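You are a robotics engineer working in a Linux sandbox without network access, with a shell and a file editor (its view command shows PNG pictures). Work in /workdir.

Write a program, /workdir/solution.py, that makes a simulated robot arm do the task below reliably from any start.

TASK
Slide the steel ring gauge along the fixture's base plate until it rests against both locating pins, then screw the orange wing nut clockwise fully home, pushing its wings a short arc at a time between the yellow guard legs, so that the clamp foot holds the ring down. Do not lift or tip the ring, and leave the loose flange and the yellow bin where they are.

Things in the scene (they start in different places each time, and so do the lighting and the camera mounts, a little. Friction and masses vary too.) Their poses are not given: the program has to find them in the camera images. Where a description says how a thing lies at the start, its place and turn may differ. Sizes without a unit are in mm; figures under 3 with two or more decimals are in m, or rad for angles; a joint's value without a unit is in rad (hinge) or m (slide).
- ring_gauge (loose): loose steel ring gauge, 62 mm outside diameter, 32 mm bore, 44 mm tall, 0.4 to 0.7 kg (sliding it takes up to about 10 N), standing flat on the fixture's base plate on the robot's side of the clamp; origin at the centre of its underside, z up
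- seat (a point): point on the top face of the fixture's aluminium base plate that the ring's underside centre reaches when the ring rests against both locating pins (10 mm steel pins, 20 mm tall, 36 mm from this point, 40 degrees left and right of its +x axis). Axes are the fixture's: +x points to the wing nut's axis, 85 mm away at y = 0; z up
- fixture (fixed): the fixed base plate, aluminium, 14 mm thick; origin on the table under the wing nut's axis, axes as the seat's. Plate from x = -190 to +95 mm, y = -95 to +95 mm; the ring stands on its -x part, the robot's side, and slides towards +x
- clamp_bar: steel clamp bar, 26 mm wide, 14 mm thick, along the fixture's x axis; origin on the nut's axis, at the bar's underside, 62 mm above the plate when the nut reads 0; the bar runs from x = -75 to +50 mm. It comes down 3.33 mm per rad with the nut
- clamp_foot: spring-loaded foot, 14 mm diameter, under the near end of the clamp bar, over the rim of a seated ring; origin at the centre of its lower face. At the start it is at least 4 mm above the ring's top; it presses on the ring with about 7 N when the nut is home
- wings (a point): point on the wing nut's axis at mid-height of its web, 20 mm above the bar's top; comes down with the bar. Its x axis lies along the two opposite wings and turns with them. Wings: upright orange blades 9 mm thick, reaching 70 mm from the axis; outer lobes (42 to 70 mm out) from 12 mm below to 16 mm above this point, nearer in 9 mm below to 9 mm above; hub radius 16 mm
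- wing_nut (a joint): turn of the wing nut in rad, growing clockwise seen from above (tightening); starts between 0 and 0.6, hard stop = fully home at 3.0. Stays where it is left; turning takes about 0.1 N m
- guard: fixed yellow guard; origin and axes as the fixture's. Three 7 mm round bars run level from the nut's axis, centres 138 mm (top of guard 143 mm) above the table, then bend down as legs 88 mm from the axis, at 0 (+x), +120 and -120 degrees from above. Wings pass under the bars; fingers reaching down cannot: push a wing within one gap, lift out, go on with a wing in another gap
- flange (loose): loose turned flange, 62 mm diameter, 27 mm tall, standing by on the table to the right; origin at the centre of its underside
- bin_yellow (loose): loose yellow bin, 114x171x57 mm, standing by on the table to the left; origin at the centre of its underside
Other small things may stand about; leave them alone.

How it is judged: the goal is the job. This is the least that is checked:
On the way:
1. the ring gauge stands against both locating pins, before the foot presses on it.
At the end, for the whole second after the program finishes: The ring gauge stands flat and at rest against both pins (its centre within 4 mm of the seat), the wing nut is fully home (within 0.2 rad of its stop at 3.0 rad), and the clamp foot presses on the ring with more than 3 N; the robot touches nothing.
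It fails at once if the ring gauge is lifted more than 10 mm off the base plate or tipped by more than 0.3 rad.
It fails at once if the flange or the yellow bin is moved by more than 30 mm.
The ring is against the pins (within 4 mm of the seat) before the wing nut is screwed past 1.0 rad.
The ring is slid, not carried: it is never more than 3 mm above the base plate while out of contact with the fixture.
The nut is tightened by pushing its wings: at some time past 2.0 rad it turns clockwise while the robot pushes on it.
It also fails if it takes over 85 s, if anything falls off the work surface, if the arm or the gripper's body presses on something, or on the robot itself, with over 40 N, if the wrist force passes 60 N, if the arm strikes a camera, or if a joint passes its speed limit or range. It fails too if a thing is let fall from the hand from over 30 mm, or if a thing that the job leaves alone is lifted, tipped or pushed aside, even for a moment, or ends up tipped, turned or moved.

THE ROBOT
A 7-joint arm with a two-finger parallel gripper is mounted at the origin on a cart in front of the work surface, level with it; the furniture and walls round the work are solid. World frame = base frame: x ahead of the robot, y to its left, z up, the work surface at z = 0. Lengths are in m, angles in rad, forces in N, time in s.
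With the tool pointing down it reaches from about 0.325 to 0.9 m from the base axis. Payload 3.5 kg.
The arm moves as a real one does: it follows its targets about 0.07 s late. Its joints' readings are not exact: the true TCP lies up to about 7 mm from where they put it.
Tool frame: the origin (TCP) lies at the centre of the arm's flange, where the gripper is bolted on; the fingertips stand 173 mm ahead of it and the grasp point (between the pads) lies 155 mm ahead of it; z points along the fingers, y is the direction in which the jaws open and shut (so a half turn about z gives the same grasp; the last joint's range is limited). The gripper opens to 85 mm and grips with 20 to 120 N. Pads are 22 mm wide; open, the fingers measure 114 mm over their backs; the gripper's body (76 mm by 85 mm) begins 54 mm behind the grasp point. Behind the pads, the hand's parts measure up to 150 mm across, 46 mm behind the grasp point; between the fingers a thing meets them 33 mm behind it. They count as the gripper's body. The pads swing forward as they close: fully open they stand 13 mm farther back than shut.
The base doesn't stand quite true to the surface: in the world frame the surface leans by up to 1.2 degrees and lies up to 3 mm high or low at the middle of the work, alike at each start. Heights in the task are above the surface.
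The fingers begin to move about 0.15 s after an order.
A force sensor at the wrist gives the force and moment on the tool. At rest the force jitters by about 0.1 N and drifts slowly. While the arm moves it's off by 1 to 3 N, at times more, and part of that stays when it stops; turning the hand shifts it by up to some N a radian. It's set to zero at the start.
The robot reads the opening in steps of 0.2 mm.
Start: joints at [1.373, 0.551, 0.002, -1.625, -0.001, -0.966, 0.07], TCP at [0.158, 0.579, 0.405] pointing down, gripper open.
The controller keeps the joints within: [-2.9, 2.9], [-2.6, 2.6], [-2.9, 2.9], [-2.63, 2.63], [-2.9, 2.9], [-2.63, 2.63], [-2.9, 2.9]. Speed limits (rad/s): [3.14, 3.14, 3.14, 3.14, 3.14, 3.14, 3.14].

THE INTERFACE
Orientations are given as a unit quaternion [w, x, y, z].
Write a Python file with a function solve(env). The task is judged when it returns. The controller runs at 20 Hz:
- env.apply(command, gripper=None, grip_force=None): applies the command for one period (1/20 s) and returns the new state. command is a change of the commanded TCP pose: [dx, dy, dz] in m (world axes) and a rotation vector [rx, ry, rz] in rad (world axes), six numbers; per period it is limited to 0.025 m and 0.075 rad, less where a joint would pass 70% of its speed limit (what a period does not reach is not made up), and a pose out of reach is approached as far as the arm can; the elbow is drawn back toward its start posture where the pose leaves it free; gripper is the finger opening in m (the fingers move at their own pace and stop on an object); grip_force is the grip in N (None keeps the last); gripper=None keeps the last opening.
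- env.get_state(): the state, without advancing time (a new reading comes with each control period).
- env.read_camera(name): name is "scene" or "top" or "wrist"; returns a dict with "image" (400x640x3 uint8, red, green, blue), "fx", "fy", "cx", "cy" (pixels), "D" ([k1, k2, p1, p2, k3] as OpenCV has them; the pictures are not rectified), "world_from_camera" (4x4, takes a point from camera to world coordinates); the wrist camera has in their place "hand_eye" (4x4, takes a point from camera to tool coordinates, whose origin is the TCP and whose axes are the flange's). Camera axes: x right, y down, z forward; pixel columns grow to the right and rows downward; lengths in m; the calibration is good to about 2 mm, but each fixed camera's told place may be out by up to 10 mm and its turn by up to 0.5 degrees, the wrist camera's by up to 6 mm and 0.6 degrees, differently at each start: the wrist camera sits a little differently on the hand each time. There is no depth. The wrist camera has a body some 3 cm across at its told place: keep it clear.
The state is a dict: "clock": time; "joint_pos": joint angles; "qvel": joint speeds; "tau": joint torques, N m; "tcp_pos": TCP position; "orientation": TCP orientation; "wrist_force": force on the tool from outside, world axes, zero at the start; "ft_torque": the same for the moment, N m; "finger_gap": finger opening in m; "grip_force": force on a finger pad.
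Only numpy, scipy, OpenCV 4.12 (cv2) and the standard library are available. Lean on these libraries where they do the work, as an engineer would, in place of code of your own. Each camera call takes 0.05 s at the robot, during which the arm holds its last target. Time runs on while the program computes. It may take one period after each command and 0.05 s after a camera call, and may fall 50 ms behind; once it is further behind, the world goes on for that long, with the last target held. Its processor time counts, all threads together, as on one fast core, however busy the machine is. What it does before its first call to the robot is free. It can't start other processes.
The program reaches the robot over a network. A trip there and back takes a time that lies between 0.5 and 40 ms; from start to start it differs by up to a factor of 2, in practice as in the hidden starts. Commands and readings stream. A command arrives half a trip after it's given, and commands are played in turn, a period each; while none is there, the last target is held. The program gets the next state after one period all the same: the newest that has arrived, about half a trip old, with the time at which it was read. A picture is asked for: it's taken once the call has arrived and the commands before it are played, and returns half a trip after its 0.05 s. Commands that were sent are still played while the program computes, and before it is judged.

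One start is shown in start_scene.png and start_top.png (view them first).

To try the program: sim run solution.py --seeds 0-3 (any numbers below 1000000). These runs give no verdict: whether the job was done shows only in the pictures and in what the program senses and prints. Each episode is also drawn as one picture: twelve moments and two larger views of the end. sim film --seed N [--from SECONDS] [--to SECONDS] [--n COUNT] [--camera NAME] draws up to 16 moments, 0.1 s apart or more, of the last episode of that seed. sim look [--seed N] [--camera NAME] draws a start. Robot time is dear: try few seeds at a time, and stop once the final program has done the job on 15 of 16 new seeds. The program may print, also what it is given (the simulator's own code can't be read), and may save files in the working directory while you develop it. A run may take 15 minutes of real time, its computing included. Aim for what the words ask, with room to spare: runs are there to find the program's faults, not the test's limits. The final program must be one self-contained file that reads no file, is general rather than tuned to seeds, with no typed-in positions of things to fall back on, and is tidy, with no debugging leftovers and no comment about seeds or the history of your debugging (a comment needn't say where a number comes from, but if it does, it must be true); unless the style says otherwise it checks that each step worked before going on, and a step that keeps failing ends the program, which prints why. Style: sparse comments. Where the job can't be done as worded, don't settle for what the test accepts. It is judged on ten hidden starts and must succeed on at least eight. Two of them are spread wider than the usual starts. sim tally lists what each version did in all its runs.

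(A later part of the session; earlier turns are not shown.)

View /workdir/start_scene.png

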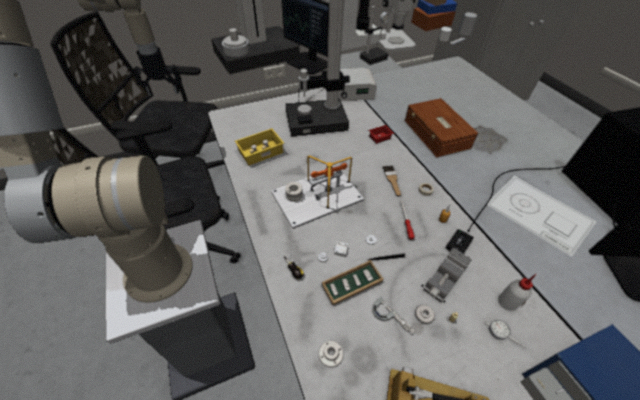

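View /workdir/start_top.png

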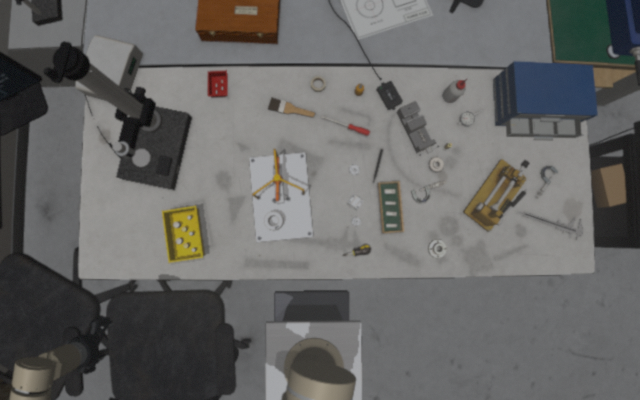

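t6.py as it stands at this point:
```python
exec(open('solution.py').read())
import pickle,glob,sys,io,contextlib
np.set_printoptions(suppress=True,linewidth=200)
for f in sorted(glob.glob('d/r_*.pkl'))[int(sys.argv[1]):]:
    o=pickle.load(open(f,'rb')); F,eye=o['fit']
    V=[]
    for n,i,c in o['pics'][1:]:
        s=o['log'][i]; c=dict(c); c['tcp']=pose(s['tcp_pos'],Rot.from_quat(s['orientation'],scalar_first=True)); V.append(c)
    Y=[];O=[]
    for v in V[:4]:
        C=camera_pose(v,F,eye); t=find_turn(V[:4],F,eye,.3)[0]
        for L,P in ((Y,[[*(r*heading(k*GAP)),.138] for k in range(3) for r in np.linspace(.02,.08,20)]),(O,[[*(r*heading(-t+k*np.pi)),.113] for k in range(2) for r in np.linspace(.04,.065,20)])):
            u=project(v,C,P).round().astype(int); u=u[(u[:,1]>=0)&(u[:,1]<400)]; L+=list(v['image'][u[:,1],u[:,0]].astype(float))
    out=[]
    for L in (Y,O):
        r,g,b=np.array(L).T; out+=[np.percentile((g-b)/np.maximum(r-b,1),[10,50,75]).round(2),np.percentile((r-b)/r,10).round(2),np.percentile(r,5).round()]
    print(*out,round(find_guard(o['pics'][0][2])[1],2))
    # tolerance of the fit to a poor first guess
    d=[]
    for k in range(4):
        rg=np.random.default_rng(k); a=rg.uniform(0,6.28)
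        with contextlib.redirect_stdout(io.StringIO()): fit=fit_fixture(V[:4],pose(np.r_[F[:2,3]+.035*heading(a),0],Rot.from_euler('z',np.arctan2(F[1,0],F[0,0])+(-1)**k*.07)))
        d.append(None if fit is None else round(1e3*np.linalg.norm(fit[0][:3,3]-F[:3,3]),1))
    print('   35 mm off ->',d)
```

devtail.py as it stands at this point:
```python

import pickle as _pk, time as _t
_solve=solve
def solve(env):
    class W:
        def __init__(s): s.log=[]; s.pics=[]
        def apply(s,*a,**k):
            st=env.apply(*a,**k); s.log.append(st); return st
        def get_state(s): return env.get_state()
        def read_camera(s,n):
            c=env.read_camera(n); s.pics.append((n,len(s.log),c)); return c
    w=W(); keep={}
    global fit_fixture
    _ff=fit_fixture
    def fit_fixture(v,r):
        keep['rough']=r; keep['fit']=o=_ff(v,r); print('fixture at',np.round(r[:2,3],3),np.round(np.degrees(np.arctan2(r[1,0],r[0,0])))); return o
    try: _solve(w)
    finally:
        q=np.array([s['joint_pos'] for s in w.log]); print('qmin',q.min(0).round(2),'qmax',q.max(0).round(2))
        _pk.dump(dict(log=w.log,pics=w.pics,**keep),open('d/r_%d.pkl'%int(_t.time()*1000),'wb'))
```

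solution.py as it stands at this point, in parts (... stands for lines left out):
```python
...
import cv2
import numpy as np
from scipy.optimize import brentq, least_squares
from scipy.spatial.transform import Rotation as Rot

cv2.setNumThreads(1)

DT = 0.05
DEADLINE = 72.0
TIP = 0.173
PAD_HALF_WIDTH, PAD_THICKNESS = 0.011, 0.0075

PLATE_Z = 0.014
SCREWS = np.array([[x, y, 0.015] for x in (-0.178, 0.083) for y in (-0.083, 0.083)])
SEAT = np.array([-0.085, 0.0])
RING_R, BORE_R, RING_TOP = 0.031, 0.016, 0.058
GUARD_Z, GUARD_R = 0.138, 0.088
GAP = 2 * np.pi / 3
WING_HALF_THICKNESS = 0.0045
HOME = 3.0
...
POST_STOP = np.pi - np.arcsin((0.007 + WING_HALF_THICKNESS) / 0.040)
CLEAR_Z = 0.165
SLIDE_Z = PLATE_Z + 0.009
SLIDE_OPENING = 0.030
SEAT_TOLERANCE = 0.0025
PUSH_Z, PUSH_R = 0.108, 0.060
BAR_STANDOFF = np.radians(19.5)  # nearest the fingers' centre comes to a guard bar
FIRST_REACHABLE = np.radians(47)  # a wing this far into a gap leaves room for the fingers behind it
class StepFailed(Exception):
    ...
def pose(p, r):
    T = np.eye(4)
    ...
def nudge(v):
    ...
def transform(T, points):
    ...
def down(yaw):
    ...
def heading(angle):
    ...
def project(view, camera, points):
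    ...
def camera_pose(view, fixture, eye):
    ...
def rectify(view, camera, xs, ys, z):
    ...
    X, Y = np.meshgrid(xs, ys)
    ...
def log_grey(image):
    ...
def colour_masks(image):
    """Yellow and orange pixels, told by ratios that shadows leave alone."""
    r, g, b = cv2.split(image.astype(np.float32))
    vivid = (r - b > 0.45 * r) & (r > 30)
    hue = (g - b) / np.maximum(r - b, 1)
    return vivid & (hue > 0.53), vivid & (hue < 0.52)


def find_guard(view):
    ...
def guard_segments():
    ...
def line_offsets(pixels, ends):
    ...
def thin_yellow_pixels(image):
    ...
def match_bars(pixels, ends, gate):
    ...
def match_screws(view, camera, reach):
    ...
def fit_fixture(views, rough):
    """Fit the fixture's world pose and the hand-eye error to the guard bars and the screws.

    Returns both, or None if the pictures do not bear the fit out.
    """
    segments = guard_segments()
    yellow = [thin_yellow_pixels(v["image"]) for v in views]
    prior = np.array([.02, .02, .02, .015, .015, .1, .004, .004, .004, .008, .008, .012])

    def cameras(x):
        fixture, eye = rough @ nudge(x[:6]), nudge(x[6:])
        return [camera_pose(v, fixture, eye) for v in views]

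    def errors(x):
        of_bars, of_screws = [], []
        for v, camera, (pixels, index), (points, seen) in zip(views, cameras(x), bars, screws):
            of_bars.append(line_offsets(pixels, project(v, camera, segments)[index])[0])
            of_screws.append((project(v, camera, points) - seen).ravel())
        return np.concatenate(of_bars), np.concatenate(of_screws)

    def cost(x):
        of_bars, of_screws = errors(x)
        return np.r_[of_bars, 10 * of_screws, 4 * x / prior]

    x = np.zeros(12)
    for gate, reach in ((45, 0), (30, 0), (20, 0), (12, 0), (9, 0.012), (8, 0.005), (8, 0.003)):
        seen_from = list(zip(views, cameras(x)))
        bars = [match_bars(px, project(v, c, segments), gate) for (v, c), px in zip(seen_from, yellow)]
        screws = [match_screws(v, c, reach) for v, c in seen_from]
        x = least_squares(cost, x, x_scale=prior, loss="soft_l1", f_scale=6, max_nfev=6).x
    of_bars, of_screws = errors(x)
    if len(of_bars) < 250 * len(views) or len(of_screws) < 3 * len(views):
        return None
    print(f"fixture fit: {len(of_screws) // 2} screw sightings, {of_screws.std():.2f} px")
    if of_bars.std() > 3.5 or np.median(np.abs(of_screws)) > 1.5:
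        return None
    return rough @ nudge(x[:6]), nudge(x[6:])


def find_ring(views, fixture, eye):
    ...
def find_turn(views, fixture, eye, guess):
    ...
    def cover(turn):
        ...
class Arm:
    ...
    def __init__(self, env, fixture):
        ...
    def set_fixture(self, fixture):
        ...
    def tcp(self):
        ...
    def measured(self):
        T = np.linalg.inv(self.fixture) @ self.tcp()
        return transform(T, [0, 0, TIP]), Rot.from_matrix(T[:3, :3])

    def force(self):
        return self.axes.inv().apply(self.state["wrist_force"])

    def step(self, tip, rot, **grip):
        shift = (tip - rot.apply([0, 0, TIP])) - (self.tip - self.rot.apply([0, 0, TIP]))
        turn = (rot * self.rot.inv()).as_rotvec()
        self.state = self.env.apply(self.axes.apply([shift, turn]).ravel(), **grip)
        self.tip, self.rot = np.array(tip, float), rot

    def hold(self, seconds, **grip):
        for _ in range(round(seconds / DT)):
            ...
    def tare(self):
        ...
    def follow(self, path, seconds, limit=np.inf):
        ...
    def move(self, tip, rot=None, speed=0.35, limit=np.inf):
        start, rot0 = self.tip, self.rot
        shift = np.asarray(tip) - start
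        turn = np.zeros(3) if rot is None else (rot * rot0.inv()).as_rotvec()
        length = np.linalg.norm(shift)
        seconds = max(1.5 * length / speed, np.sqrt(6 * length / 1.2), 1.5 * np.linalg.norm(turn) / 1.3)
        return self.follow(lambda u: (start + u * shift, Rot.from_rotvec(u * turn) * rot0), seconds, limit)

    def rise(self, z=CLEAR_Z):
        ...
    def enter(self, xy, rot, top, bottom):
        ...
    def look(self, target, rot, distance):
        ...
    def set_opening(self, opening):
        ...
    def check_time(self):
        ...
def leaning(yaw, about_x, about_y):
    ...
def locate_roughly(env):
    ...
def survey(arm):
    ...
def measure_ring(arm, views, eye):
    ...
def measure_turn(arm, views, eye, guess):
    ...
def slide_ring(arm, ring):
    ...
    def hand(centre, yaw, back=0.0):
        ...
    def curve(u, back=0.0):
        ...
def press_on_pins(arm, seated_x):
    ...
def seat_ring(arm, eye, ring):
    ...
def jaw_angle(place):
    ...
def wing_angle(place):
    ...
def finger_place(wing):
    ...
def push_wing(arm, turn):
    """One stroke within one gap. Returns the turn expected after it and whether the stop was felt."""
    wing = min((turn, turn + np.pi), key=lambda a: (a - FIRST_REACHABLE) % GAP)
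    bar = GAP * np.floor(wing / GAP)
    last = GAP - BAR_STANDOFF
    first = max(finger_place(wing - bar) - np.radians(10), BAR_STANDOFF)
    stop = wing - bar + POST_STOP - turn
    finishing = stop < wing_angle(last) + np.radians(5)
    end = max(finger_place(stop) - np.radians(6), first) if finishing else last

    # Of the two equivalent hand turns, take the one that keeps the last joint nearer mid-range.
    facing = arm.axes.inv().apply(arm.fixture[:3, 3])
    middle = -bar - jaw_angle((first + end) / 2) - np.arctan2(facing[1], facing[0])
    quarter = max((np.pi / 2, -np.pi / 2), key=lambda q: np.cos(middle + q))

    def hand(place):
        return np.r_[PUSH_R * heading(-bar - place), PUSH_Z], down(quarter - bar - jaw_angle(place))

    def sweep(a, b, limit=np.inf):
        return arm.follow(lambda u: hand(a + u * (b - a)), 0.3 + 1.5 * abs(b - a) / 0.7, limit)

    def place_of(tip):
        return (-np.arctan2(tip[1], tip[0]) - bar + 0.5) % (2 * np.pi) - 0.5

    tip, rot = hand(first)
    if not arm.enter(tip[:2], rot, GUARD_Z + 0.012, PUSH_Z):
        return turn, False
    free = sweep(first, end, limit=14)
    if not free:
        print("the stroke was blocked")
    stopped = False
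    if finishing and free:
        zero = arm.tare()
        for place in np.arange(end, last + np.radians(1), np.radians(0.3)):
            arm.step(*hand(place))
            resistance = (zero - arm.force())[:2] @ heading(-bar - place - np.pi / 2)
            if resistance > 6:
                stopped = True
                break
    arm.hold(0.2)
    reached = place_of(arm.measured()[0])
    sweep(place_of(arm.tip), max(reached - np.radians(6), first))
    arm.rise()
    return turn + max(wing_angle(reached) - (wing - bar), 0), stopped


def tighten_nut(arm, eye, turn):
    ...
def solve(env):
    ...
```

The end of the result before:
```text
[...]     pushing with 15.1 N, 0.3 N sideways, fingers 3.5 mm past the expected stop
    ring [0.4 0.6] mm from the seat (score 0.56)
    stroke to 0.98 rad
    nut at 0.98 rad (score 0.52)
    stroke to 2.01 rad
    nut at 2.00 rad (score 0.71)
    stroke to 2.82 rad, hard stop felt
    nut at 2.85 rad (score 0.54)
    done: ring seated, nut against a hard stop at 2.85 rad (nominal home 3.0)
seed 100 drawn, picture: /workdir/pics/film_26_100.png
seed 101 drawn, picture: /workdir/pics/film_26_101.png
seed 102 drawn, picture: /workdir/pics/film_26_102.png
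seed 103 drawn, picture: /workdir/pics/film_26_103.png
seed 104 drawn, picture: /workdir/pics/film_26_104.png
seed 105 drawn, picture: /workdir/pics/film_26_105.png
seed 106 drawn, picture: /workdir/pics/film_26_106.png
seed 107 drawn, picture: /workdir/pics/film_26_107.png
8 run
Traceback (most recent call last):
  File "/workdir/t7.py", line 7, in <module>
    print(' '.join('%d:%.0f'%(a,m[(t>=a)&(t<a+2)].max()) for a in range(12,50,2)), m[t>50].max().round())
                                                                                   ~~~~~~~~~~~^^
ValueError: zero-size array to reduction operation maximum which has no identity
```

```bash
cd /workdir; sim film --seed 103 --from 31 --to 36.1 --n 12 --camera scene
```

View /workdir/pics/film_26_103.png

```text
picture: /workdir/pics/part_2_103.png
```

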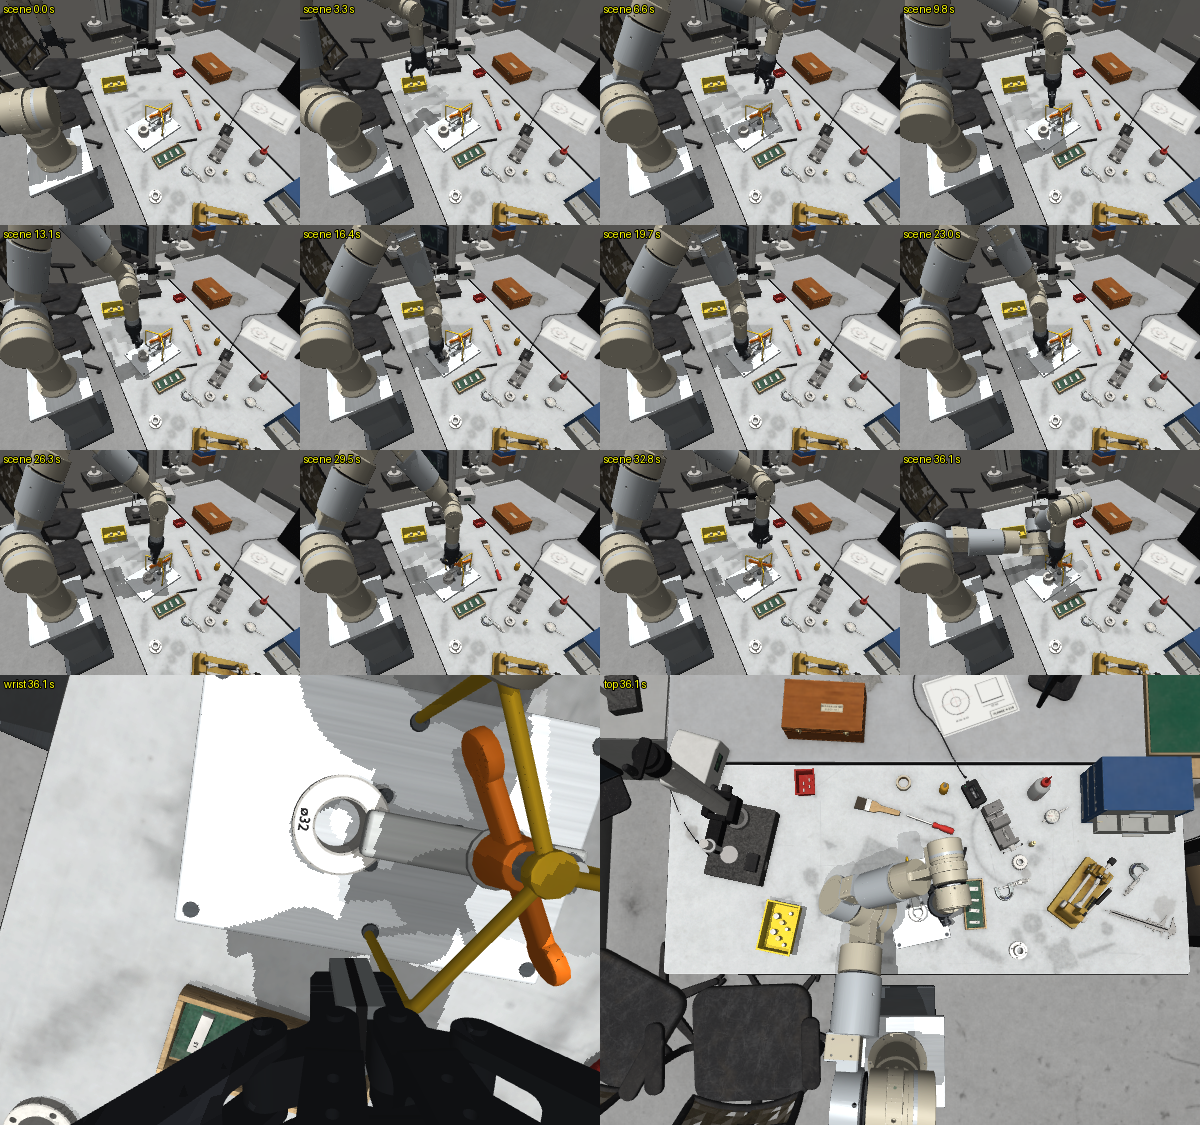

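View /workdir/pics/part_2_103.png

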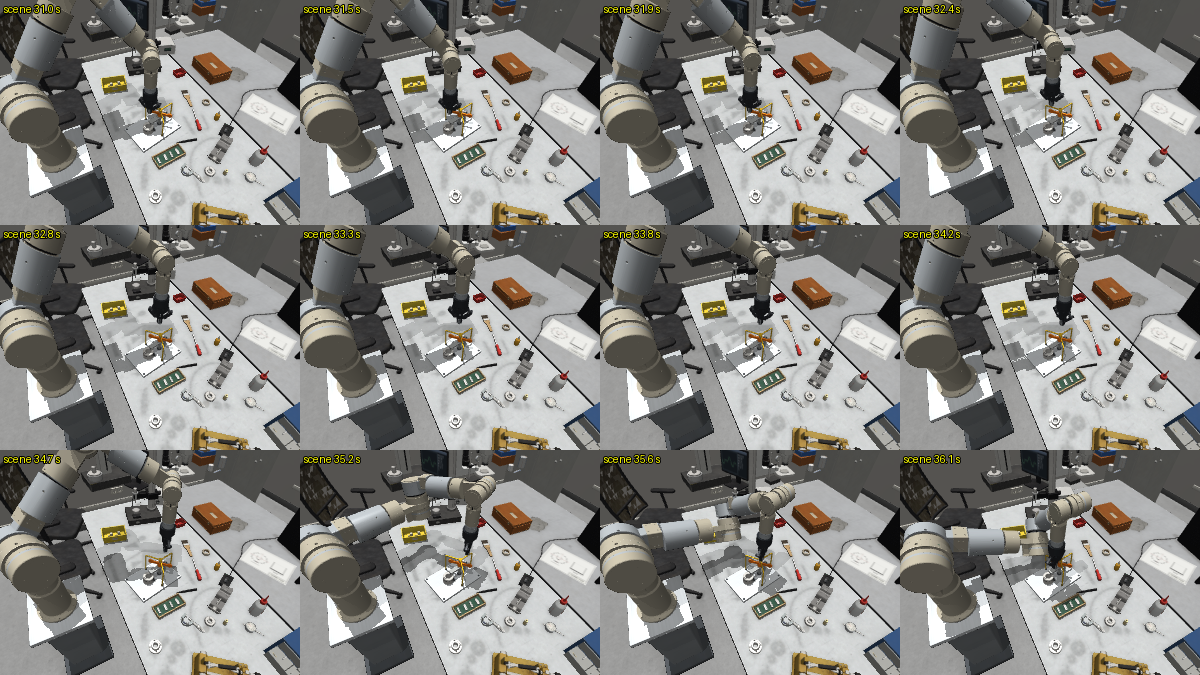

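```bash
cd /workdir; sed -i 's/st=env.apply(\*a,\*\*k); s.log.append(st); return st/st=env.apply(*a,**k); st=dict(st,cmd=a[0]); s.log.append(st); return st/' devtail.py; cat solution.py devtail.py > dev.py; sim run dev.py --seeds 103; cat > lq.py <<'E'
exec(open('solution.py').read())
import pickle,glob,sys
f=sorted(glob.glob('d/r_*.pkl'))[int(sys.argv[1])]; o=pickle.load(open(f,'rb')); F=o['fit'][0]
np.set_printoptions(suppress=True,linewidth=200)
for s in o['log'][::int(sys.argv[4])]:
    if float(sys.argv[2])<=s['clock']<=float(sys.argv[3]): print('%.2f'%s['clock'],s['joint_pos'].round(2),s['tcp_pos'].round(3),(s['cmd']*1e3).round(1))
E
python3 lq.py -1 0 33 10;python3 lq.py -1 33 37 1
```

```text
seed 103: stopped at 35.33 s: the arm or the gripper's body pressed on something with over 40 N (arm upper2 on guard_c5) (35.33 s, 0.78 s of it while the program computed)
  peaks (forces smoothed over 0.04 s; joint_speed as a share of its limit): {'wrist_N': 15.61, 'joint_speed': 0.71}
  printed:
    fixture fit: 13 screw sightings, 0.62 px
    fixture at [ 0.582 -0.034] 12.0
    ring [-32.6   1.6] mm from the seat (score 0.69)
    nut at 0.14 rad (score 0.33)
    pushing with 15.1 N, -0.3 N sideways, fingers 3.5 mm past the expected stop
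    ring [0.1 1.6] mm from the seat (score 0.62)
    stroke to 0.97 rad
    nut at 0.98 rad (score 0.49)
    qmin [-0.18  0.2  -2.34 -2.22  0.   -2.36 -1.53] qmax [ 1.37  1.88  0.   -1.3   1.94 -0.17  2.89]
seed 103 drawn, picture: /workdir/pics/film_27_103.png
1 run
0.47 [ 1.37  0.55  0.   -1.63  0.   -0.97  0.07] [0.156 0.577 0.403] [ 0.3 -0.5  0.   0.  -0.   0.1]
0.97 [ 1.34  0.51 -0.01 -1.69  0.01 -0.94  0.01] [0.178 0.545 0.407] [ 5.  -8.   0.6  0.1 -0.   1.6]
1.48 [ 1.21  0.41 -0.06 -1.85  0.03 -0.88 -0.2 ] [0.24  0.446 0.415] [  7.9 -12.8   0.9   0.1  -0.    2.5]
1.98 [ 0.96  0.32 -0.13 -1.96  0.06 -0.85 -0.56] [0.324 0.31  0.426] [  9.2 -14.7   1.1   0.1  -0.1   2.9]
2.48 [ 0.61  0.32 -0.18 -1.94  0.08 -0.88 -0.99] [0.414 0.163 0.437] [  8.6 -13.9   1.    0.1  -0.1   2.7]
2.98 [ 0.28  0.39 -0.17 -1.81  0.08 -0.95 -1.34] [0.494 0.034 0.446] [  6.4 -10.3   0.8   0.1  -0.    2. ]
3.48 [ 0.08  0.45 -0.14 -1.67  0.08 -1.01 -1.51] [ 0.545 -0.048  0.452] [ 2.4 -3.8  0.3  0.  -0.   0.7]
3.98 [ 0.04  0.47 -0.11 -1.65  0.06 -1.03 -1.53] [ 0.556 -0.062  0.452] [0. 0. 0. 0. 0. 0.]
4.58 [ 0.06  0.48 -0.12 -1.63  0.06 -1.04 -1.39] [ 0.559 -0.059  0.452] [  1.4   1.3  -0.1  -5.8   4.6 -44.4]
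5.08 [ 0.15  0.56 -0.22 -1.53  0.06 -1.14 -0.84] [ 0.579 -0.045  0.449] [  2.5   0.9  -0.3  -8.3   6.6 -63. ]
5.58 [ 0.18  0.65 -0.28 -1.41  0.11 -1.28 -0.31] [ 0.602 -0.04   0.445] [  1.3  -0.   -0.2  -4.6   3.7 -35.1]
6.08 [ 0.16  0.66 -0.25 -1.38  0.1  -1.32 -0.13] [ 0.608 -0.04   0.445] [0. 0. 0. 0. 0. 0.]
6.67 [ 0.11  0.65 -0.22 -1.39  0.11 -1.32 -0.05] [ 0.605 -0.051  0.445] [ -1.4  -5.   -0.3   6.4   1.  -46.5]
7.17 [-0.02  0.63 -0.24 -1.42  0.28 -1.33  0.29] [ 0.581 -0.111  0.44 ] [ -3.9  -6.   -0.7   8.4   1.4 -60.5]
7.67 [-0.13  0.59 -0.25 -1.49  0.41 -1.28  0.56] [ 0.548 -0.156  0.435] [-0.4 -0.4 -0.1  0.6  0.1 -4.6]
8.26 [-0.17  0.57 -0.19 -1.51  0.39 -1.26  0.6 ] [ 0.547 -0.156  0.434] [-0.7  0.8  0.1 -2.7 -4.   9.9]
8.76 [-0.16  0.48 -0.12 -1.64  0.29 -1.12  0.41] [ 0.526 -0.136  0.438] [ -4.6   3.7   0.3 -14.  -21.   52. ]
9.26 [-0.11  0.32 -0.06 -1.9   0.17 -0.84 -0.04] [ 0.471 -0.1    0.439] [ -5.7   2.4  -0.6 -14.  -21.   52. ]
9.76 [-0.11  0.21 -0.02 -2.08  0.16 -0.61 -0.43] [ 0.425 -0.084  0.434] [-1.1  0.3 -0.2 -2.7 -4.   9.9]
10.69 [-0.1   0.21 -0.04 -2.09  0.17 -0.6  -0.48] [ 0.423 -0.083  0.431] [0. 0. 0. 0. 0. 0.]
11.28 [-0.09  0.22 -0.06 -2.09  0.18 -0.6  -0.48] [ 0.423 -0.083  0.431] [0. 0. 0. 0. 0. 0.]
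11.78 [-0.05  0.28 -0.09 -2.11  0.16 -0.58 -0.43] [ 0.418 -0.083  0.399] [ -1.4  -0.2  -9.3  -2.4  21.1 -10.7]
12.28 [-0.02  0.43 -0.12 -2.14  0.14 -0.54 -0.35] [ 0.41  -0.085  0.335] [ 0.   0.1 -5.5  0.   0.   0. ]
12.78 [-0.06  0.58 -0.07 -2.2   0.19 -0.32 -0.4 ] [ 0.41  -0.085  0.256] [ 0.   0.1 -5.5  0.   0.   0. ]
13.28 [-0.07  0.62 -0.06 -2.21  0.2  -0.28 -0.41] [ 0.41  -0.084  0.238] [ 0.   0.  -1.2  0.   0.   0. ]
13.78 [-0.08  0.66 -0.05 -2.21  0.22 -0.23 -0.43] [ 0.41  -0.084  0.219] [ 0.   0.  -2.5  0.   0.   0. ]
14.28 [-0.09  0.71 -0.03 -2.22  0.23 -0.18 -0.44] [ 0.41  -0.084  0.198] [ 0.   0.  -0.9  0.   0.   0. ]
14.78 [-0.09  0.71 -0.03 -2.22  0.24 -0.17 -0.45] [ 0.411 -0.084  0.195] [ 1.1  0.1  0.  -0.  -0.  -0. ]
15.28 [-0.08  0.72 -0.04 -2.19  0.24 -0.19 -0.44] [ 0.418 -0.083  0.195] [ 0.4  0.   0.  -0.  -0.   0.6]
15.78 [-0.08  0.72 -0.04 -2.18  0.23 -0.2  -0.45] [ 0.425 -0.083  0.195] [ 1.  0.  0. -0. -0.  2.]
16.27 [-0.08  0.73 -0.04 -2.16  0.22 -0.22 -0.45] [ 0.434 -0.083  0.195] [ 0.9 -0.   0.  -0.  -0.   3.3]
16.77 [-0.08  0.73 -0.04 -2.14  0.2  -0.23 -0.47] [ 0.442 -0.083  0.195] [ 0.5 -0.1  0.  -0.  -0.   3.4]
17.27 [-0.08  0.73 -0.04 -2.13  0.2  -0.24 -0.49] [ 0.445 -0.084  0.195] [-1.  -0.2 -0.   0.   0.   0. ]
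17.77 [-0.08  0.73 -0.03 -2.14  0.2  -0.23 -0.5 ] [ 0.441 -0.085  0.195] [0. 0. 0. 0. 0. 0.]
18.27 [-0.08  0.73 -0.04 -2.13  0.2  -0.24 -0.5 ] [ 0.445 -0.084  0.196] [0.4 0.1 0.  0.  0.  0. ]
18.77 [-0.07  0.73 -0.04 -2.12  0.21 -0.25 -0.5 ] [ 0.448 -0.083  0.195] [0.4 0.1 0.  0.  0.  0. ]
19.27 [-0.07  0.74 -0.04 -2.11  0.21 -0.25 -0.49] [ 0.452 -0.083  0.195] [0.4 0.1 0.  0.  0.  0. ]
19.77 [-0.07  0.74 -0.05 -2.1   0.21 -0.27 -0.49] [ 0.454 -0.082  0.195] [0.4 0.1 0.1 0.  0.  0. ]
20.27 [-0.06  0.74 -0.05 -2.1   0.21 -0.28 -0.49] [ 0.456 -0.081  0.196] [0.3 0.1 0.1 0.  0.  0. ]
20.77 [-0.06  0.74 -0.05 -2.09  0.21 -0.28 -0.48] [ 0.457 -0.081  0.196] [0.1 0.  0.  0.  0.  0. ]
21.27 [-0.06  0.74 -0.05 -2.09  0.21 -0.29 -0.48] [ 0.457 -0.081  0.196] [ 0.1 -0.   0.   0.   0.   0. ]
21.77 [-0.07  0.73 -0.05 -2.12  0.21 -0.25 -0.5 ] [ 0.45  -0.083  0.197] [-0.  -0.   0.8  0.   0.   0. ]
22.27 [-0.05  0.63 -0.08 -2.1   0.19 -0.37 -0.48] [ 0.448 -0.084  0.248] [-0.1 -0.1  9.6  0.   0.   0. ]
22.77 [-0.01  0.48 -0.13 -2.05  0.15 -0.57 -0.44] [ 0.447 -0.084  0.332] [-0.  -0.   2.4  0.   0.   0. ]
23.27 [-0.11  0.35 -0.08 -2.12  0.25 -0.48 -0.59] [ 0.424 -0.102  0.366] [ -2.1  -1.6   2.4   3.3 -16.5  -0.1]
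23.88 [-0.15  0.32 -0.06 -2.14  0.3  -0.45 -0.65] [ 0.419 -0.106  0.372] [0. 0. 0. 0. 0. 0.]
24.38 [-0.15  0.32 -0.07 -2.14  0.3  -0.45 -0.65] [ 0.419 -0.106  0.373] [  2.    0.8  -0.6   2.    5.4 -21.6]
24.88 [ 0.05  0.45 -0.24 -2.    0.27 -0.54 -0.15] [ 0.458 -0.093  0.361] [  6.3   1.1  -1.9   5.9  15.4 -62.1]
25.38 [ 0.14  0.63 -0.34 -1.79  0.31 -0.74  0.41] [ 0.516 -0.088  0.341] [  2.9  -0.2  -1.1   2.7   7.2 -28.9]
25.88 [ 0.11  0.66 -0.31 -1.78  0.29 -0.74  0.54] [ 0.525 -0.089  0.325] [0. 0. 0. 0. 0. 0.]
26.38 [ 0.08  0.65 -0.26 -1.79  0.25 -0.72  0.57] [ 0.526 -0.089  0.32 ] [ 0.   0.  -1.8  0.   0.   0. ]
26.88 [ 0.05  0.67 -0.22 -1.82  0.23 -0.67  0.59] [ 0.526 -0.089  0.298] [ 0.   0.  -2.2  0.   0.   0. ]
27.38 [ 0.03  0.68 -0.19 -1.84  0.21 -0.63  0.61] [ 0.526 -0.089  0.282] [0. 0. 0. 0. 0. 0.]
27.88 [ 0.03  0.68 -0.17 -1.85  0.2  -0.62  0.66] [ 0.525 -0.088  0.282] [ -0.4   0.7   0.    0.2   0.2 -20. ]
28.38 [ 0.08  0.69 -0.22 -1.84  0.26 -0.63  0.9 ] [ 0.521 -0.077  0.282] [ -0.4   1.5   0.    0.3   0.4 -39.4]
28.88 [ 0.16  0.71 -0.3  -1.83  0.34 -0.64  1.28] [ 0.517 -0.06   0.282] [  0.    1.8   0.    0.4   0.4 -45. ]
29.38 [ 0.23  0.74 -0.36 -1.81  0.41 -0.67  1.68] [ 0.519 -0.043  0.282] [  0.5   1.4   0.    0.3   0.4 -36.7]
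29.88 [ 0.26  0.75 -0.38 -1.79  0.44 -0.68  1.99] [ 0.524 -0.031  0.282] [  0.3   0.5   0.    0.1   0.1 -14.5]
30.38 [ 0.24  0.74 -0.35 -1.8   0.39 -0.67  2.09] [ 0.526 -0.029  0.283] [-0.2 -0.4 -0.  -0.1 -0.1 10.4]
30.88 [ 0.18  0.7  -0.26 -1.83  0.3  -0.64  2.  ] [ 0.523 -0.036  0.283] [-0.  -0.   1.3  0.   0.   0. ]
31.38 [ 0.18  0.61 -0.26 -1.81  0.24 -0.74  2.05] [ 0.522 -0.036  0.336] [-0.  -0.   1.3  0.   0.   0. ]
31.88 [ 0.15  0.6  -0.22 -1.69  0.18 -0.86  2.12] [ 0.564 -0.035  0.37 ] [4.6 0.1 3.5 0.  0.  0. ]
32.48 [ 0.12  0.6  -0.18 -1.65  0.14 -0.9   2.15] [ 0.578 -0.035  0.382] [0. 0. 0. 0. 0. 0.]
32.98 [ 0.12  0.6  -0.18 -1.64  0.14 -0.9   2.27] [ 0.581 -0.037  0.38 ] [  0.8  -0.6  -0.6   0.3   0.3 -35.4]
33.02 [ 0.12  0.61 -0.18 -1.64  0.14 -0.9   2.3 ] [ 0.582 -0.038  0.379] [  0.9  -0.7  -0.7   0.3   0.3 -38.4]
33.08 [ 0.12  0.61 -0.19 -1.64  0.15 -0.9   2.33] [ 0.583 -0.039  0.379] [  0.9  -0.7  -0.7   0.3   0.4 -41.1]
33.12 [ 0.12  0.61 -0.19 -1.63  0.15 -0.9   2.37] [ 0.583 -0.039  0.378] [  1.   -0.8  -0.7   0.3   0.4 -43.7]
33.17 [ 0.13  0.62 -0.2  -1.63  0.16 -0.9   2.4 ] [ 0.584 -0.04   0.377] [  1.   -0.8  -0.8   0.3   0.4 -46.2]
33.23 [ 0.13  0.62 -0.21 -1.62  0.16 -0.9   2.44] [ 0.585 -0.041  0.376] [  1.1  -0.8  -0.8   0.4   0.4 -48.5]
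33.27 [ 0.13  0.63 -0.21 -1.62  0.17 -0.9   2.48] [ 0.586 -0.041  0.376] [  1.1  -0.9  -0.9   0.4   0.5 -50.7]
33.33 [ 0.13  0.63 -0.22 -1.61  0.18 -0.9   2.52] [ 0.588 -0.042  0.375] [  1.2  -0.9  -0.9   0.4   0.5 -52.7]
33.38 [ 0.14  0.64 -0.23 -1.61  0.18 -0.91  2.57] [ 0.589 -0.043  0.374] [  1.2  -0.9  -0.9   0.4   0.5 -54.5]
33.42 [ 0.14  0.65 -0.24 -1.6   0.19 -0.91  2.61] [ 0.59  -0.044  0.373] [  1.3  -1.   -1.    0.4   0.5 -56.2]
33.48 [ 0.14  0.65 -0.24 -1.6   0.2  -0.91  2.66] [ 0.591 -0.045  0.372] [  1.3  -1.   -1.    0.4   0.5 -57.7]
33.52 [ 0.15  0.66 -0.25 -1.59  0.21 -0.91  2.7 ] [ 0.592 -0.046  0.371] [  1.3  -1.   -1.    0.4   0.5 -59.1]
33.58 [ 0.15  0.67 -0.27 -1.58  0.22 -0.91  2.75] [ 0.594 -0.047  0.37 ] [  1.4  -1.   -1.    0.5   0.5 -60.4]
33.62 [ 0.16  0.67 -0.28 -1.58  0.23 -0.92  2.8 ] [ 0.595 -0.048  0.369] [  1.4  -1.1  -1.    0.5   0.6 -61.4]
33.67 [ 0.17  0.69 -0.31 -1.56  0.26 -0.92  2.84] [ 0.596 -0.049  0.369] [  1.4  -1.1  -1.1   0.5   0.6 -62.4]
33.73 [ 0.19  0.71 -0.35 -1.55  0.3  -0.93  2.86] [ 0.597 -0.051  0.368] [  1.4  -1.1  -1.1   0.5   0.6 -63.1]
33.77 [ 0.22  0.74 -0.42 -1.52  0.36 -0.95  2.88] [ 0.598 -0.052  0.368] [  1.4  -1.1  -1.1   0.5   0.6 -63.7]
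33.83 [ 0.26  0.78 -0.5  -1.49  0.44 -0.97  2.88] [ 0.6   -0.053  0.367] [  1.5  -1.1  -1.1   0.5   0.6 -64.2]
33.88 [ 0.29  0.82 -0.59 -1.47  0.52 -1.    2.89] [ 0.602 -0.054  0.366] [  1.5  -1.1  -1.1   0.5   0.6 -64.5]
33.92 [ 0.32  0.87 -0.67 -1.44  0.61 -1.04  2.89] [ 0.603 -0.054  0.364] [  1.5  -1.1  -1.1   0.5   0.6 -64.7]
33.98 [ 0.35  0.93 -0.77 -1.41  0.7  -1.08  2.89] [ 0.605 -0.055  0.362] [  1.5  -1.1  -1.1   0.5   0.6 -64.7]
34.02 [ 0.37  0.98 -0.87 -1.39  0.8  -1.13  2.89] [ 0.606 -0.055  0.361] [  1.5  -1.1  -1.1   0.5   0.6 -64.5]
34.08 [ 0.39  1.05 -0.97 -1.36  0.9  -1.19  2.89] [ 0.608 -0.056  0.36 ] [  1.4  -1.1  -1.1   0.5   0.6 -64.2]
34.12 [ 0.4   1.12 -1.08 -1.34  1.01 -1.25  2.89] [ 0.61  -0.057  0.358] [  1.4  -1.1  -1.1   0.5   0.6 -63.7]
34.17 [ 0.4   1.19 -1.19 -1.33  1.11 -1.33  2.89] [ 0.611 -0.058  0.357] [  1.4  -1.1  -1.1   0.5   0.6 -63.1]
34.23 [ 0.4   1.27 -1.3  -1.31  1.21 -1.41  2.89] [ 0.612 -0.059  0.355] [  1.4  -1.1  -1.1   0.5   0.6 -62.4]
34.27 [ 0.39  1.34 -1.41 -1.31  1.31 -1.49  2.89] [ 0.613 -0.06   0.353] [  1.4  -1.   -1.    0.5   0.6 -61.4]
34.33 [ 0.37  1.41 -1.52 -1.3   1.41 -1.57  2.89] [ 0.613 -0.062  0.352] [  1.4  -1.   -1.    0.5   0.5 -60.4]
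34.38 [ 0.35  1.48 -1.63 -1.31  1.5  -1.66  2.89] [ 0.613 -0.065  0.352] [  1.3  -1.   -1.    0.4   0.5 -59.1]
34.42 [ 0.32  1.54 -1.74 -1.31  1.59 -1.75  2.89] [ 0.612 -0.068  0.353] [  1.3  -1.   -1.    0.4   0.5 -57.7]
34.48 [ 0.28  1.6  -1.85 -1.33  1.68 -1.85  2.89] [ 0.609 -0.074  0.355] [  1.3  -0.9  -1.    0.4   0.5 -56.2]
34.52 [ 0.23  1.66 -1.96 -1.35  1.76 -1.94  2.89] [ 0.605 -0.08   0.358] [  1.2  -0.9  -0.9   0.4   0.5 -54.5]
34.58 [ 0.18  1.71 -2.07 -1.37  1.84 -2.04  2.89] [ 0.6   -0.085  0.359] [  1.2  -0.9  -0.9   0.4   0.5 -52.7]
34.62 [ 0.14  1.76 -2.15 -1.4   1.9  -2.1   2.89] [ 0.596 -0.092  0.355] [  1.1  -0.9  -0.9   0.4   0.5 -50.7]
34.67 [ 0.14  1.77 -2.12 -1.4   1.88 -2.08  2.89] [ 0.591 -0.099  0.34 ] [  1.1  -0.8  -0.8   0.4   0.4 -48.5]
34.73 [ 0.14  1.78 -2.15 -1.42  1.89 -2.12  2.89] [ 0.586 -0.091  0.345] [  1.   -0.8  -0.8   0.3   0.4 -46.2]
34.77 [ 0.15  1.77 -2.12 -1.43  1.87 -2.1   2.89] [ 0.58  -0.094  0.342] [  1.   -0.7  -0.7   0.3   0.4 -43.7]
34.83 [ 0.14  1.78 -2.14 -1.46  1.87 -2.13  2.89] [ 0.571 -0.092  0.345] [  0.9  -0.7  -0.7   0.3   0.4 -41.1]
34.88 [ 0.11  1.8  -2.18 -1.49  1.89 -2.17  2.89] [ 0.562 -0.096  0.348] [  0.9  -0.6  -0.7   0.3   0.3 -38.4]
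34.92 [ 0.08  1.82 -2.22 -1.52  1.91 -2.21  2.89] [ 0.553 -0.104  0.347] [  0.8  -0.6  -0.6   0.3   0.3 -35.4]
34.98 [ 0.05  1.84 -2.24 -1.55  1.92 -2.24  2.89] [ 0.544 -0.112  0.345] [  0.7  -0.5  -0.6   0.2   0.3 -32.4]
35.02 [ 0.03  1.85 -2.26 -1.57  1.92 -2.26  2.89] [ 0.536 -0.116  0.345] [  0.7  -0.5  -0.5   0.2   0.3 -29.1]
35.08 [ 0.02  1.86 -2.27 -1.59  1.92 -2.28  2.89] [ 0.529 -0.119  0.346] [  0.6  -0.4  -0.4   0.2   0.2 -25.7]
35.12 [ 0.    1.86 -2.29 -1.6   1.93 -2.3   2.89] [ 0.523 -0.122  0.347] [  0.5  -0.4  -0.4   0.2   0.2 -22.2]
35.17 [-0.02  1.87 -2.31 -1.62  1.93 -2.32  2.89] [ 0.517 -0.124  0.348] [  0.4  -0.3  -0.3   0.1   0.2 -18.5]
35.23 [-0.03  1.88 -2.32 -1.63  1.93 -2.34  2.89] [ 0.512 -0.127  0.349] [  0.3  -0.2  -0.2   0.1   0.1 -14.7]
35.27 [-0.04  1.88 -2.34 -1.65  1.94 -2.36  2.89] [ 0.508 -0.129  0.349] [  0.2  -0.2  -0.2   0.1   0.1 -10.7]
```

```bash
cd /workdir; python3 - <<'E'
s=open('solution.py').read()
def R(a,b):
    global s
    assert s.count(a)==1,a
    s=s.replace(a,b)
R("""    def step(self, tip, rot, **grip):
""","""    def twist(self, rot):
        \"\"\"How far rot turns the hand from facing away from the base: about the last joint's travel.\"\"\"
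        x, y, _ = (self.axes * rot).apply([1, 0, 0])
        return np.angle(complex(x, y) / complex(*self.fixture[:2, 3]))

    def step(self, tip, rot, **grip):
""")
R("""        self.tip, self.rot = np.array(tip, float), rot
""","""        self.tip, self.rot = np.array(tip, float), rot
        if abs(self.state["joint_pos"][6]) > WRIST_LIMIT:
            raise StepFailed("the last joint is about to reach its limit")
""")
R("TIP = 0.173\n","TIP = 0.173\nWRIST_LIMIT = 2.7\n")
R("""        turn = np.zeros(3) if rot is None else (rot * rot0.inv()).as_rotvec()
""","""        rot = rot0 if rot is None else rot
        turn = (rot * rot0.inv()).as_rotvec()
        if abs(self.twist(rot) - self.twist(rot0) - turn[2]) > np.pi:
            # The short way round would wind the last joint into its limit.
            turn *= 1 - 2 * np.pi / np.linalg.norm(turn)
""")
R("""    facing = arm.axes.inv().apply(arm.fixture[:3, 3])
    middle = -bar - jaw_angle((first + end) / 2) - np.arctan2(facing[1], facing[0])
    quarter = max((np.pi / 2, -np.pi / 2), key=lambda q: np.cos(middle + q))
""","""    middle = -bar - jaw_angle((first + end) / 2)
    quarter = min((np.pi / 2, -np.pi / 2), key=lambda q: abs(arm.twist(down(middle + q))))
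""")
open('solution.py','w').write(s)
E
python3 t6.py -1; cat solution.py devtail.py > dev.py; sim run dev.py --seeds 103
```

```text
[0.67 0.69 0.71] 0.52 91.0 [0.3  0.32 0.38] 0.47 87.0 0.82
   35 mm off -> [np.float64(0.1), np.float64(0.0), np.float64(0.2), np.float64(0.1)]
seed 103: ran (54.68 s, 0.51 s of it while the program computed)
  peaks (forces smoothed over 0.04 s; joint_speed as a share of its limit): {'wrist_N': 15.61, 'joint_speed': 0.42}
  printed:
    fixture fit: 13 screw sightings, 0.57 px
    fixture at [ 0.582 -0.034] 12.0
    ring [-32.6   1.6] mm from the seat (score 0.69)
    nut at 0.14 rad (score 0.33)
    pushing with 15.2 N, -0.4 N sideways, fingers 3.5 mm past the expected stop
    ring [-0.4  1.4] mm from the seat (score 0.62)
    stroke to 0.97 rad
    nut at 0.98 rad (score 0.49)
    stroke to 2.02 rad
    nut at 2.04 rad (score 0.39)
    stroke to 2.84 rad, hard stop felt
    nut at 2.86 rad (score 0.35)
    done: ring seated, nut against a hard stop at 2.86 rad (nominal home 3.0)
    qmin [-0.38  0.2  -0.38 -2.22 -0.33 -1.34 -1.53] qmax [ 1.37  0.8   0.48 -1.38  0.44 -0.17  2.15]
seed 103 drawn, picture: /workdir/pics/film_28_103.png
1 run
```

```bash
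cd /workdir; cat > t8.py <<'E'
exec(open('solution.py').read())
import pickle,glob,sys
o=pickle.load(open(sorted(glob.glob('d/r_*.pkl'))[-1],'rb'))
X=[]
for k in (1,2,5,7,8):
    im=o['pics'][k][2]['image']; y,orn=colour_masks(im); m=im//2; m[y]=(255,255,0); m[orn]=(255,0,0)
    X.append(np.vstack([im[:330,130:530],m[:330,130:530]]))
cv2.imwrite('d/z.png',np.hstack(X)[...,::-1])
E
python3 t8.py
```

View /workdir/d/z.png

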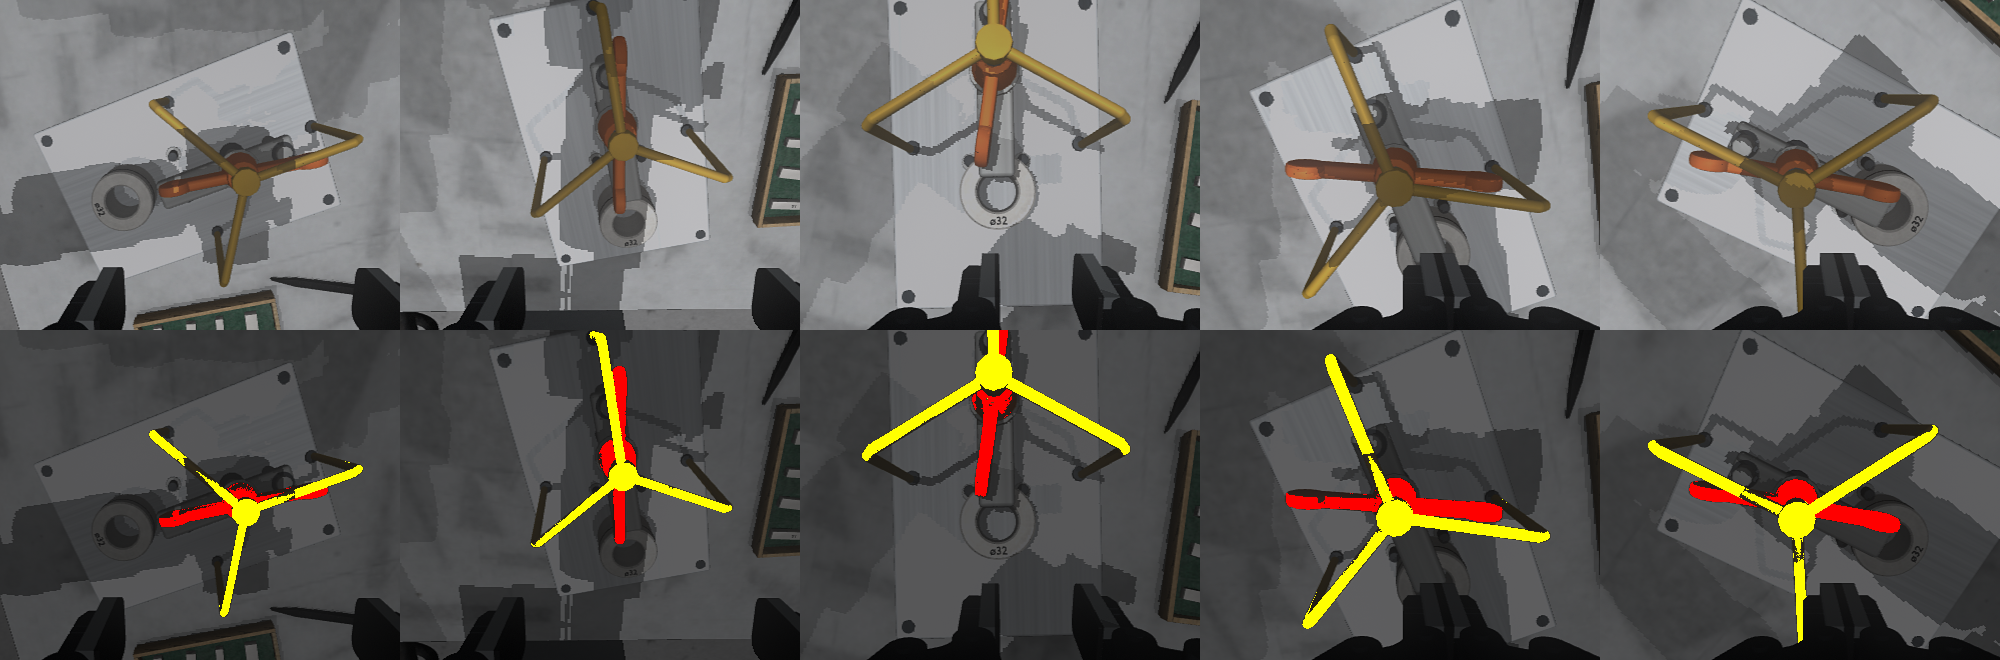

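```bash
cd /workdir; cat > t9.py <<'E'
exec(open('solution.py').read())
import pickle,glob,sys,io,contextlib
np.set_printoptions(suppress=True,linewidth=200)
for f in sorted(glob.glob('d/r_*.pkl')):
    o=pickle.load(open(f,'rb')); F0,_=o['fit']
    V=[]
    for n,i,c in o['pics'][1:]:
        s=o['log'][i]; c=dict(c); c['tcp']=pose(s['tcp_pos'],Rot.from_quat(s['orientation'],scalar_first=True)); V.append(c)
    d=[]
    with contextlib.redirect_stdout(io.StringIO()):
        F,eye=fit_fixture(V[:4],o['rough'])
        for k in range(4):
            fit=fit_fixture(V[:4],pose(np.r_[F[:2,3]+.035*heading(k*1.57+.5),0],Rot.from_euler('z',np.arctan2(F[1,0],F[0,0])+(-1)**k*.07)))
            d.append(np.nan if fit is None else 1e3*np.linalg.norm(fit[0][:3,3]-F[:3,3]))
    print(((F-F0)[:3,3]*1e3).round(1),np.round(d,1),np.round(find_turn(V[:4],F,eye,.3),2),[np.round(find_turn([v],F,eye,g),2) for v,g in zip(V[5:],(1,2,2.85))])
E
python3 - <<'E'
s=open('solution.py').read()
a='''    r, g, b = cv2.split(image.astype(np.float32))
    vivid = (r - b > 0.45 * r) & (r > 30)
'''
b='''    grey = np.median(image[::8, ::8].reshape(-1, 3), 0) + 1
    r, g, b = cv2.split((image * (grey.mean() / grey)).astype(np.float32))
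    vivid = r - b > np.maximum(0.27 * r, 14)
'''
assert a in s
open('solution.py','w').write(s.replace(a,b))
E
python3 t9.py; python3 t8.py
```

View /workdir/d/z.png

```text
[-0.1 -0.1  0.1] [0.  0.  0.2 nan] [0.52 0.65] [array([0.98, 0.57]), array([2.  , 0.74]), array([2.85, 0.54])]
[ 0.   0.1 -0.1] [0.1 0.1 0.1 0.1] [0.16 0.63] [array([0.99, 0.56]), array([2.01, 0.74]), array([2.85, 0.57])]
[-0.   0.1  0.2] [0.1 0.1 0.1 0.1] [0.57 0.63] [array([0.98, 0.51]), array([2.01, 0.72]), array([2.85, 0.55])]
[0.2 0.1 0.1] [0.1 0.2 0.  0.1] [0.58 0.63] [array([0.97, 0.55]), array([2.02, 0.72]), array([2.86, 0.54])]
[-0.1 -0.1 -0.1] [0.1 0.1 0.1 0.1] [0.22 0.6 ] [array([0.98, 0.49]), array([2.02, 0.74]), array([2.86, 0.55])]
[-0.2  0.1 -0.4] [0.1 0.1 0.1 0.1] [0.14 0.53] [array([0.97, 0.69])]
[-0.2 -0.1 -0.6] [0.1 0.1 0.1 0. ] [0.14 0.54] [array([0.97, 0.68]), array([2.03, 0.73]), array([2.85, 0.55])]
```

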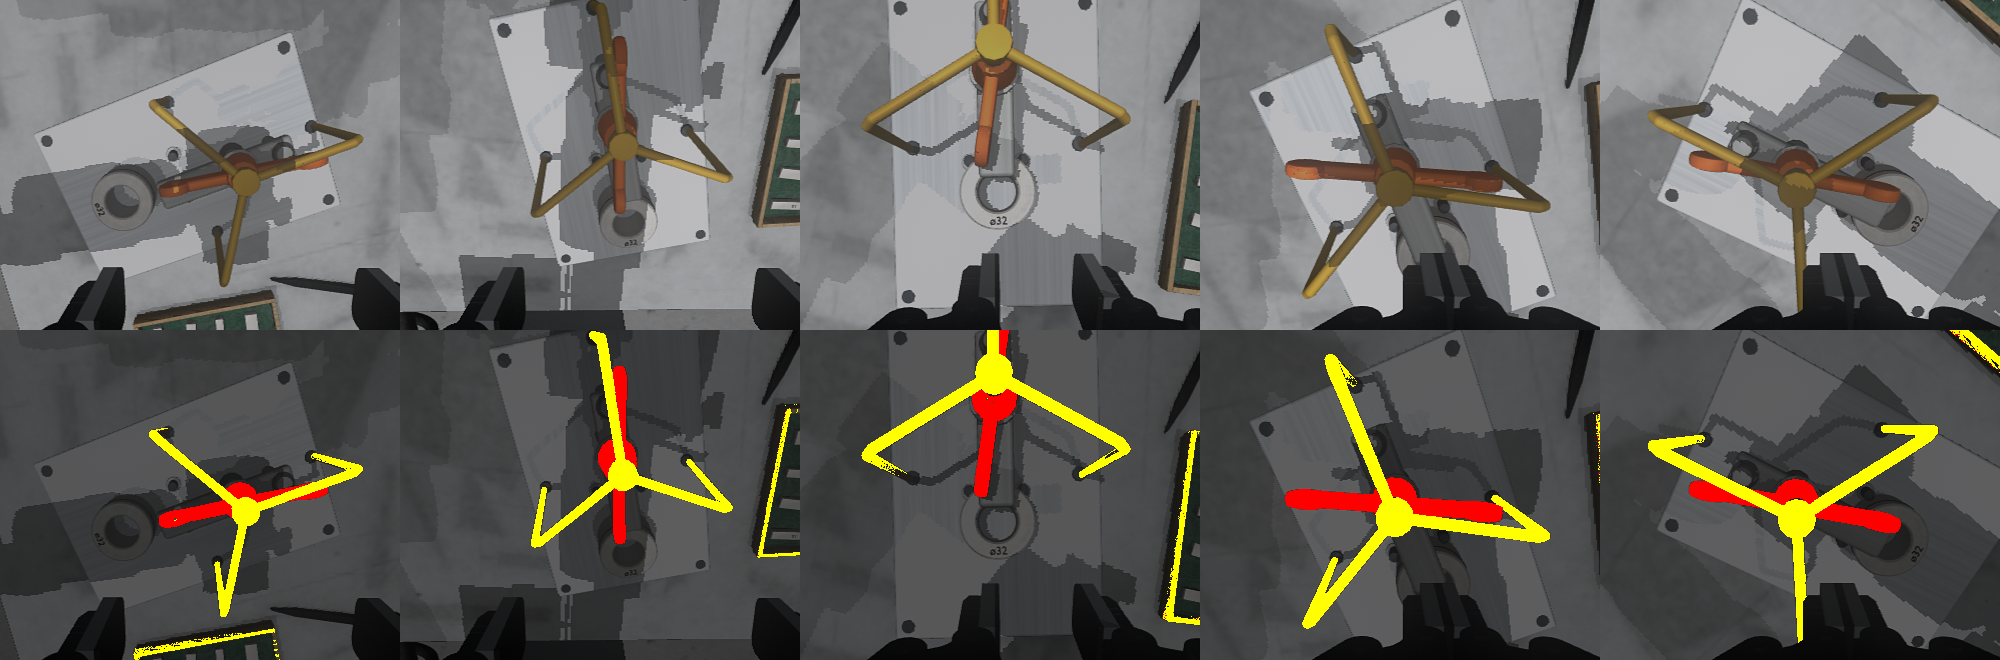

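```bash
cd /workdir; sed -i 's/for gate, reach in ((45, 0), (30, 0), (20, 0), (12, 0), (9, 0.012), (8, 0.005), (8, 0.003)):/for gate, reach in [(45, 0), (45, 0), (30, 0), (20, 0), (12, 0), (9, 0.012), (8, 0.008), (8, 0.003)]:/' solution.py
sed "s/^exec(open('solution.py').read())/exec(open('solution.py').read().replace('    if of_bars.std()','    print(round(of_bars.std(),2),np.median(abs(of_screws)).round(2),len(of_bars),file=sys.stderr,end=\" | \")\\\\n    if of_bars.std()'))/" t9.py > t10.py; python3 -u t10.py 2>&1 | cut -c1-150
```

```text
2.84 0.37 3796 | 2.84 0.38 3800 | 2.84 0.32 3800 | 2.84 0.34 3798 | [-0.   0.  -0.1] [0.2 0.1 0.1 nan] [0.52 0.65] [array([0.98, 0.56]), array([2.  , 
2.77 0.36 3619 | 2.77 0.38 3615 | 2.77 0.36 3620 | 2.77 0.38 3618 | 2.77 0.34 3618 | [ 0.  0. -0.] [0.1 0.  0.1 0.1] [0.16 0.63] [array([0.99, 0.56]),
2.74 0.33 3574 | 2.74 0.39 3574 | 2.74 0.41 3579 | 2.74 0.42 3576 | 2.74 0.4 3579 | [-0.   0.1  0.3] [0.1 0.2 0.2 0.1] [0.57 0.63] [array([0.98, 0.51]
2.72 0.38 3558 | 2.72 0.38 3561 | 2.72 0.36 3558 | 2.72 0.42 3558 | 2.72 0.3 3559 | [0.1 0.  0.1] [0.1 0.1 0.1 0.1] [0.59 0.63] [array([0.97, 0.55]), 
2.76 0.38 3630 | 2.76 0.36 3627 | 2.76 0.42 3627 | 2.76 0.39 3628 | 2.76 0.44 3627 | [-0.  -0.  -0.1] [0.1 0.1 0.2 0.2] [0.22 0.6 ] [array([0.98, 0.49
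2.66 0.42 3499 | 2.66 0.38 3496 | 2.66 0.43 3496 | 2.66 0.44 3498 | 2.66 0.41 3497 | [-0.2  0.1 -0.4] [0.1 0.1 0.1 0.1] [0.14 0.53] [array([0.97, 0.69
2.66 0.4 3486 | 2.66 0.44 3489 | 2.66 0.44 3486 | 2.66 0.39 3487 | 2.66 0.42 3487 | [-0.2 -0.2 -0.5] [0.1 0.  0.1 0.1] [0.14 0.53] [array([0.97, 0.68]
```

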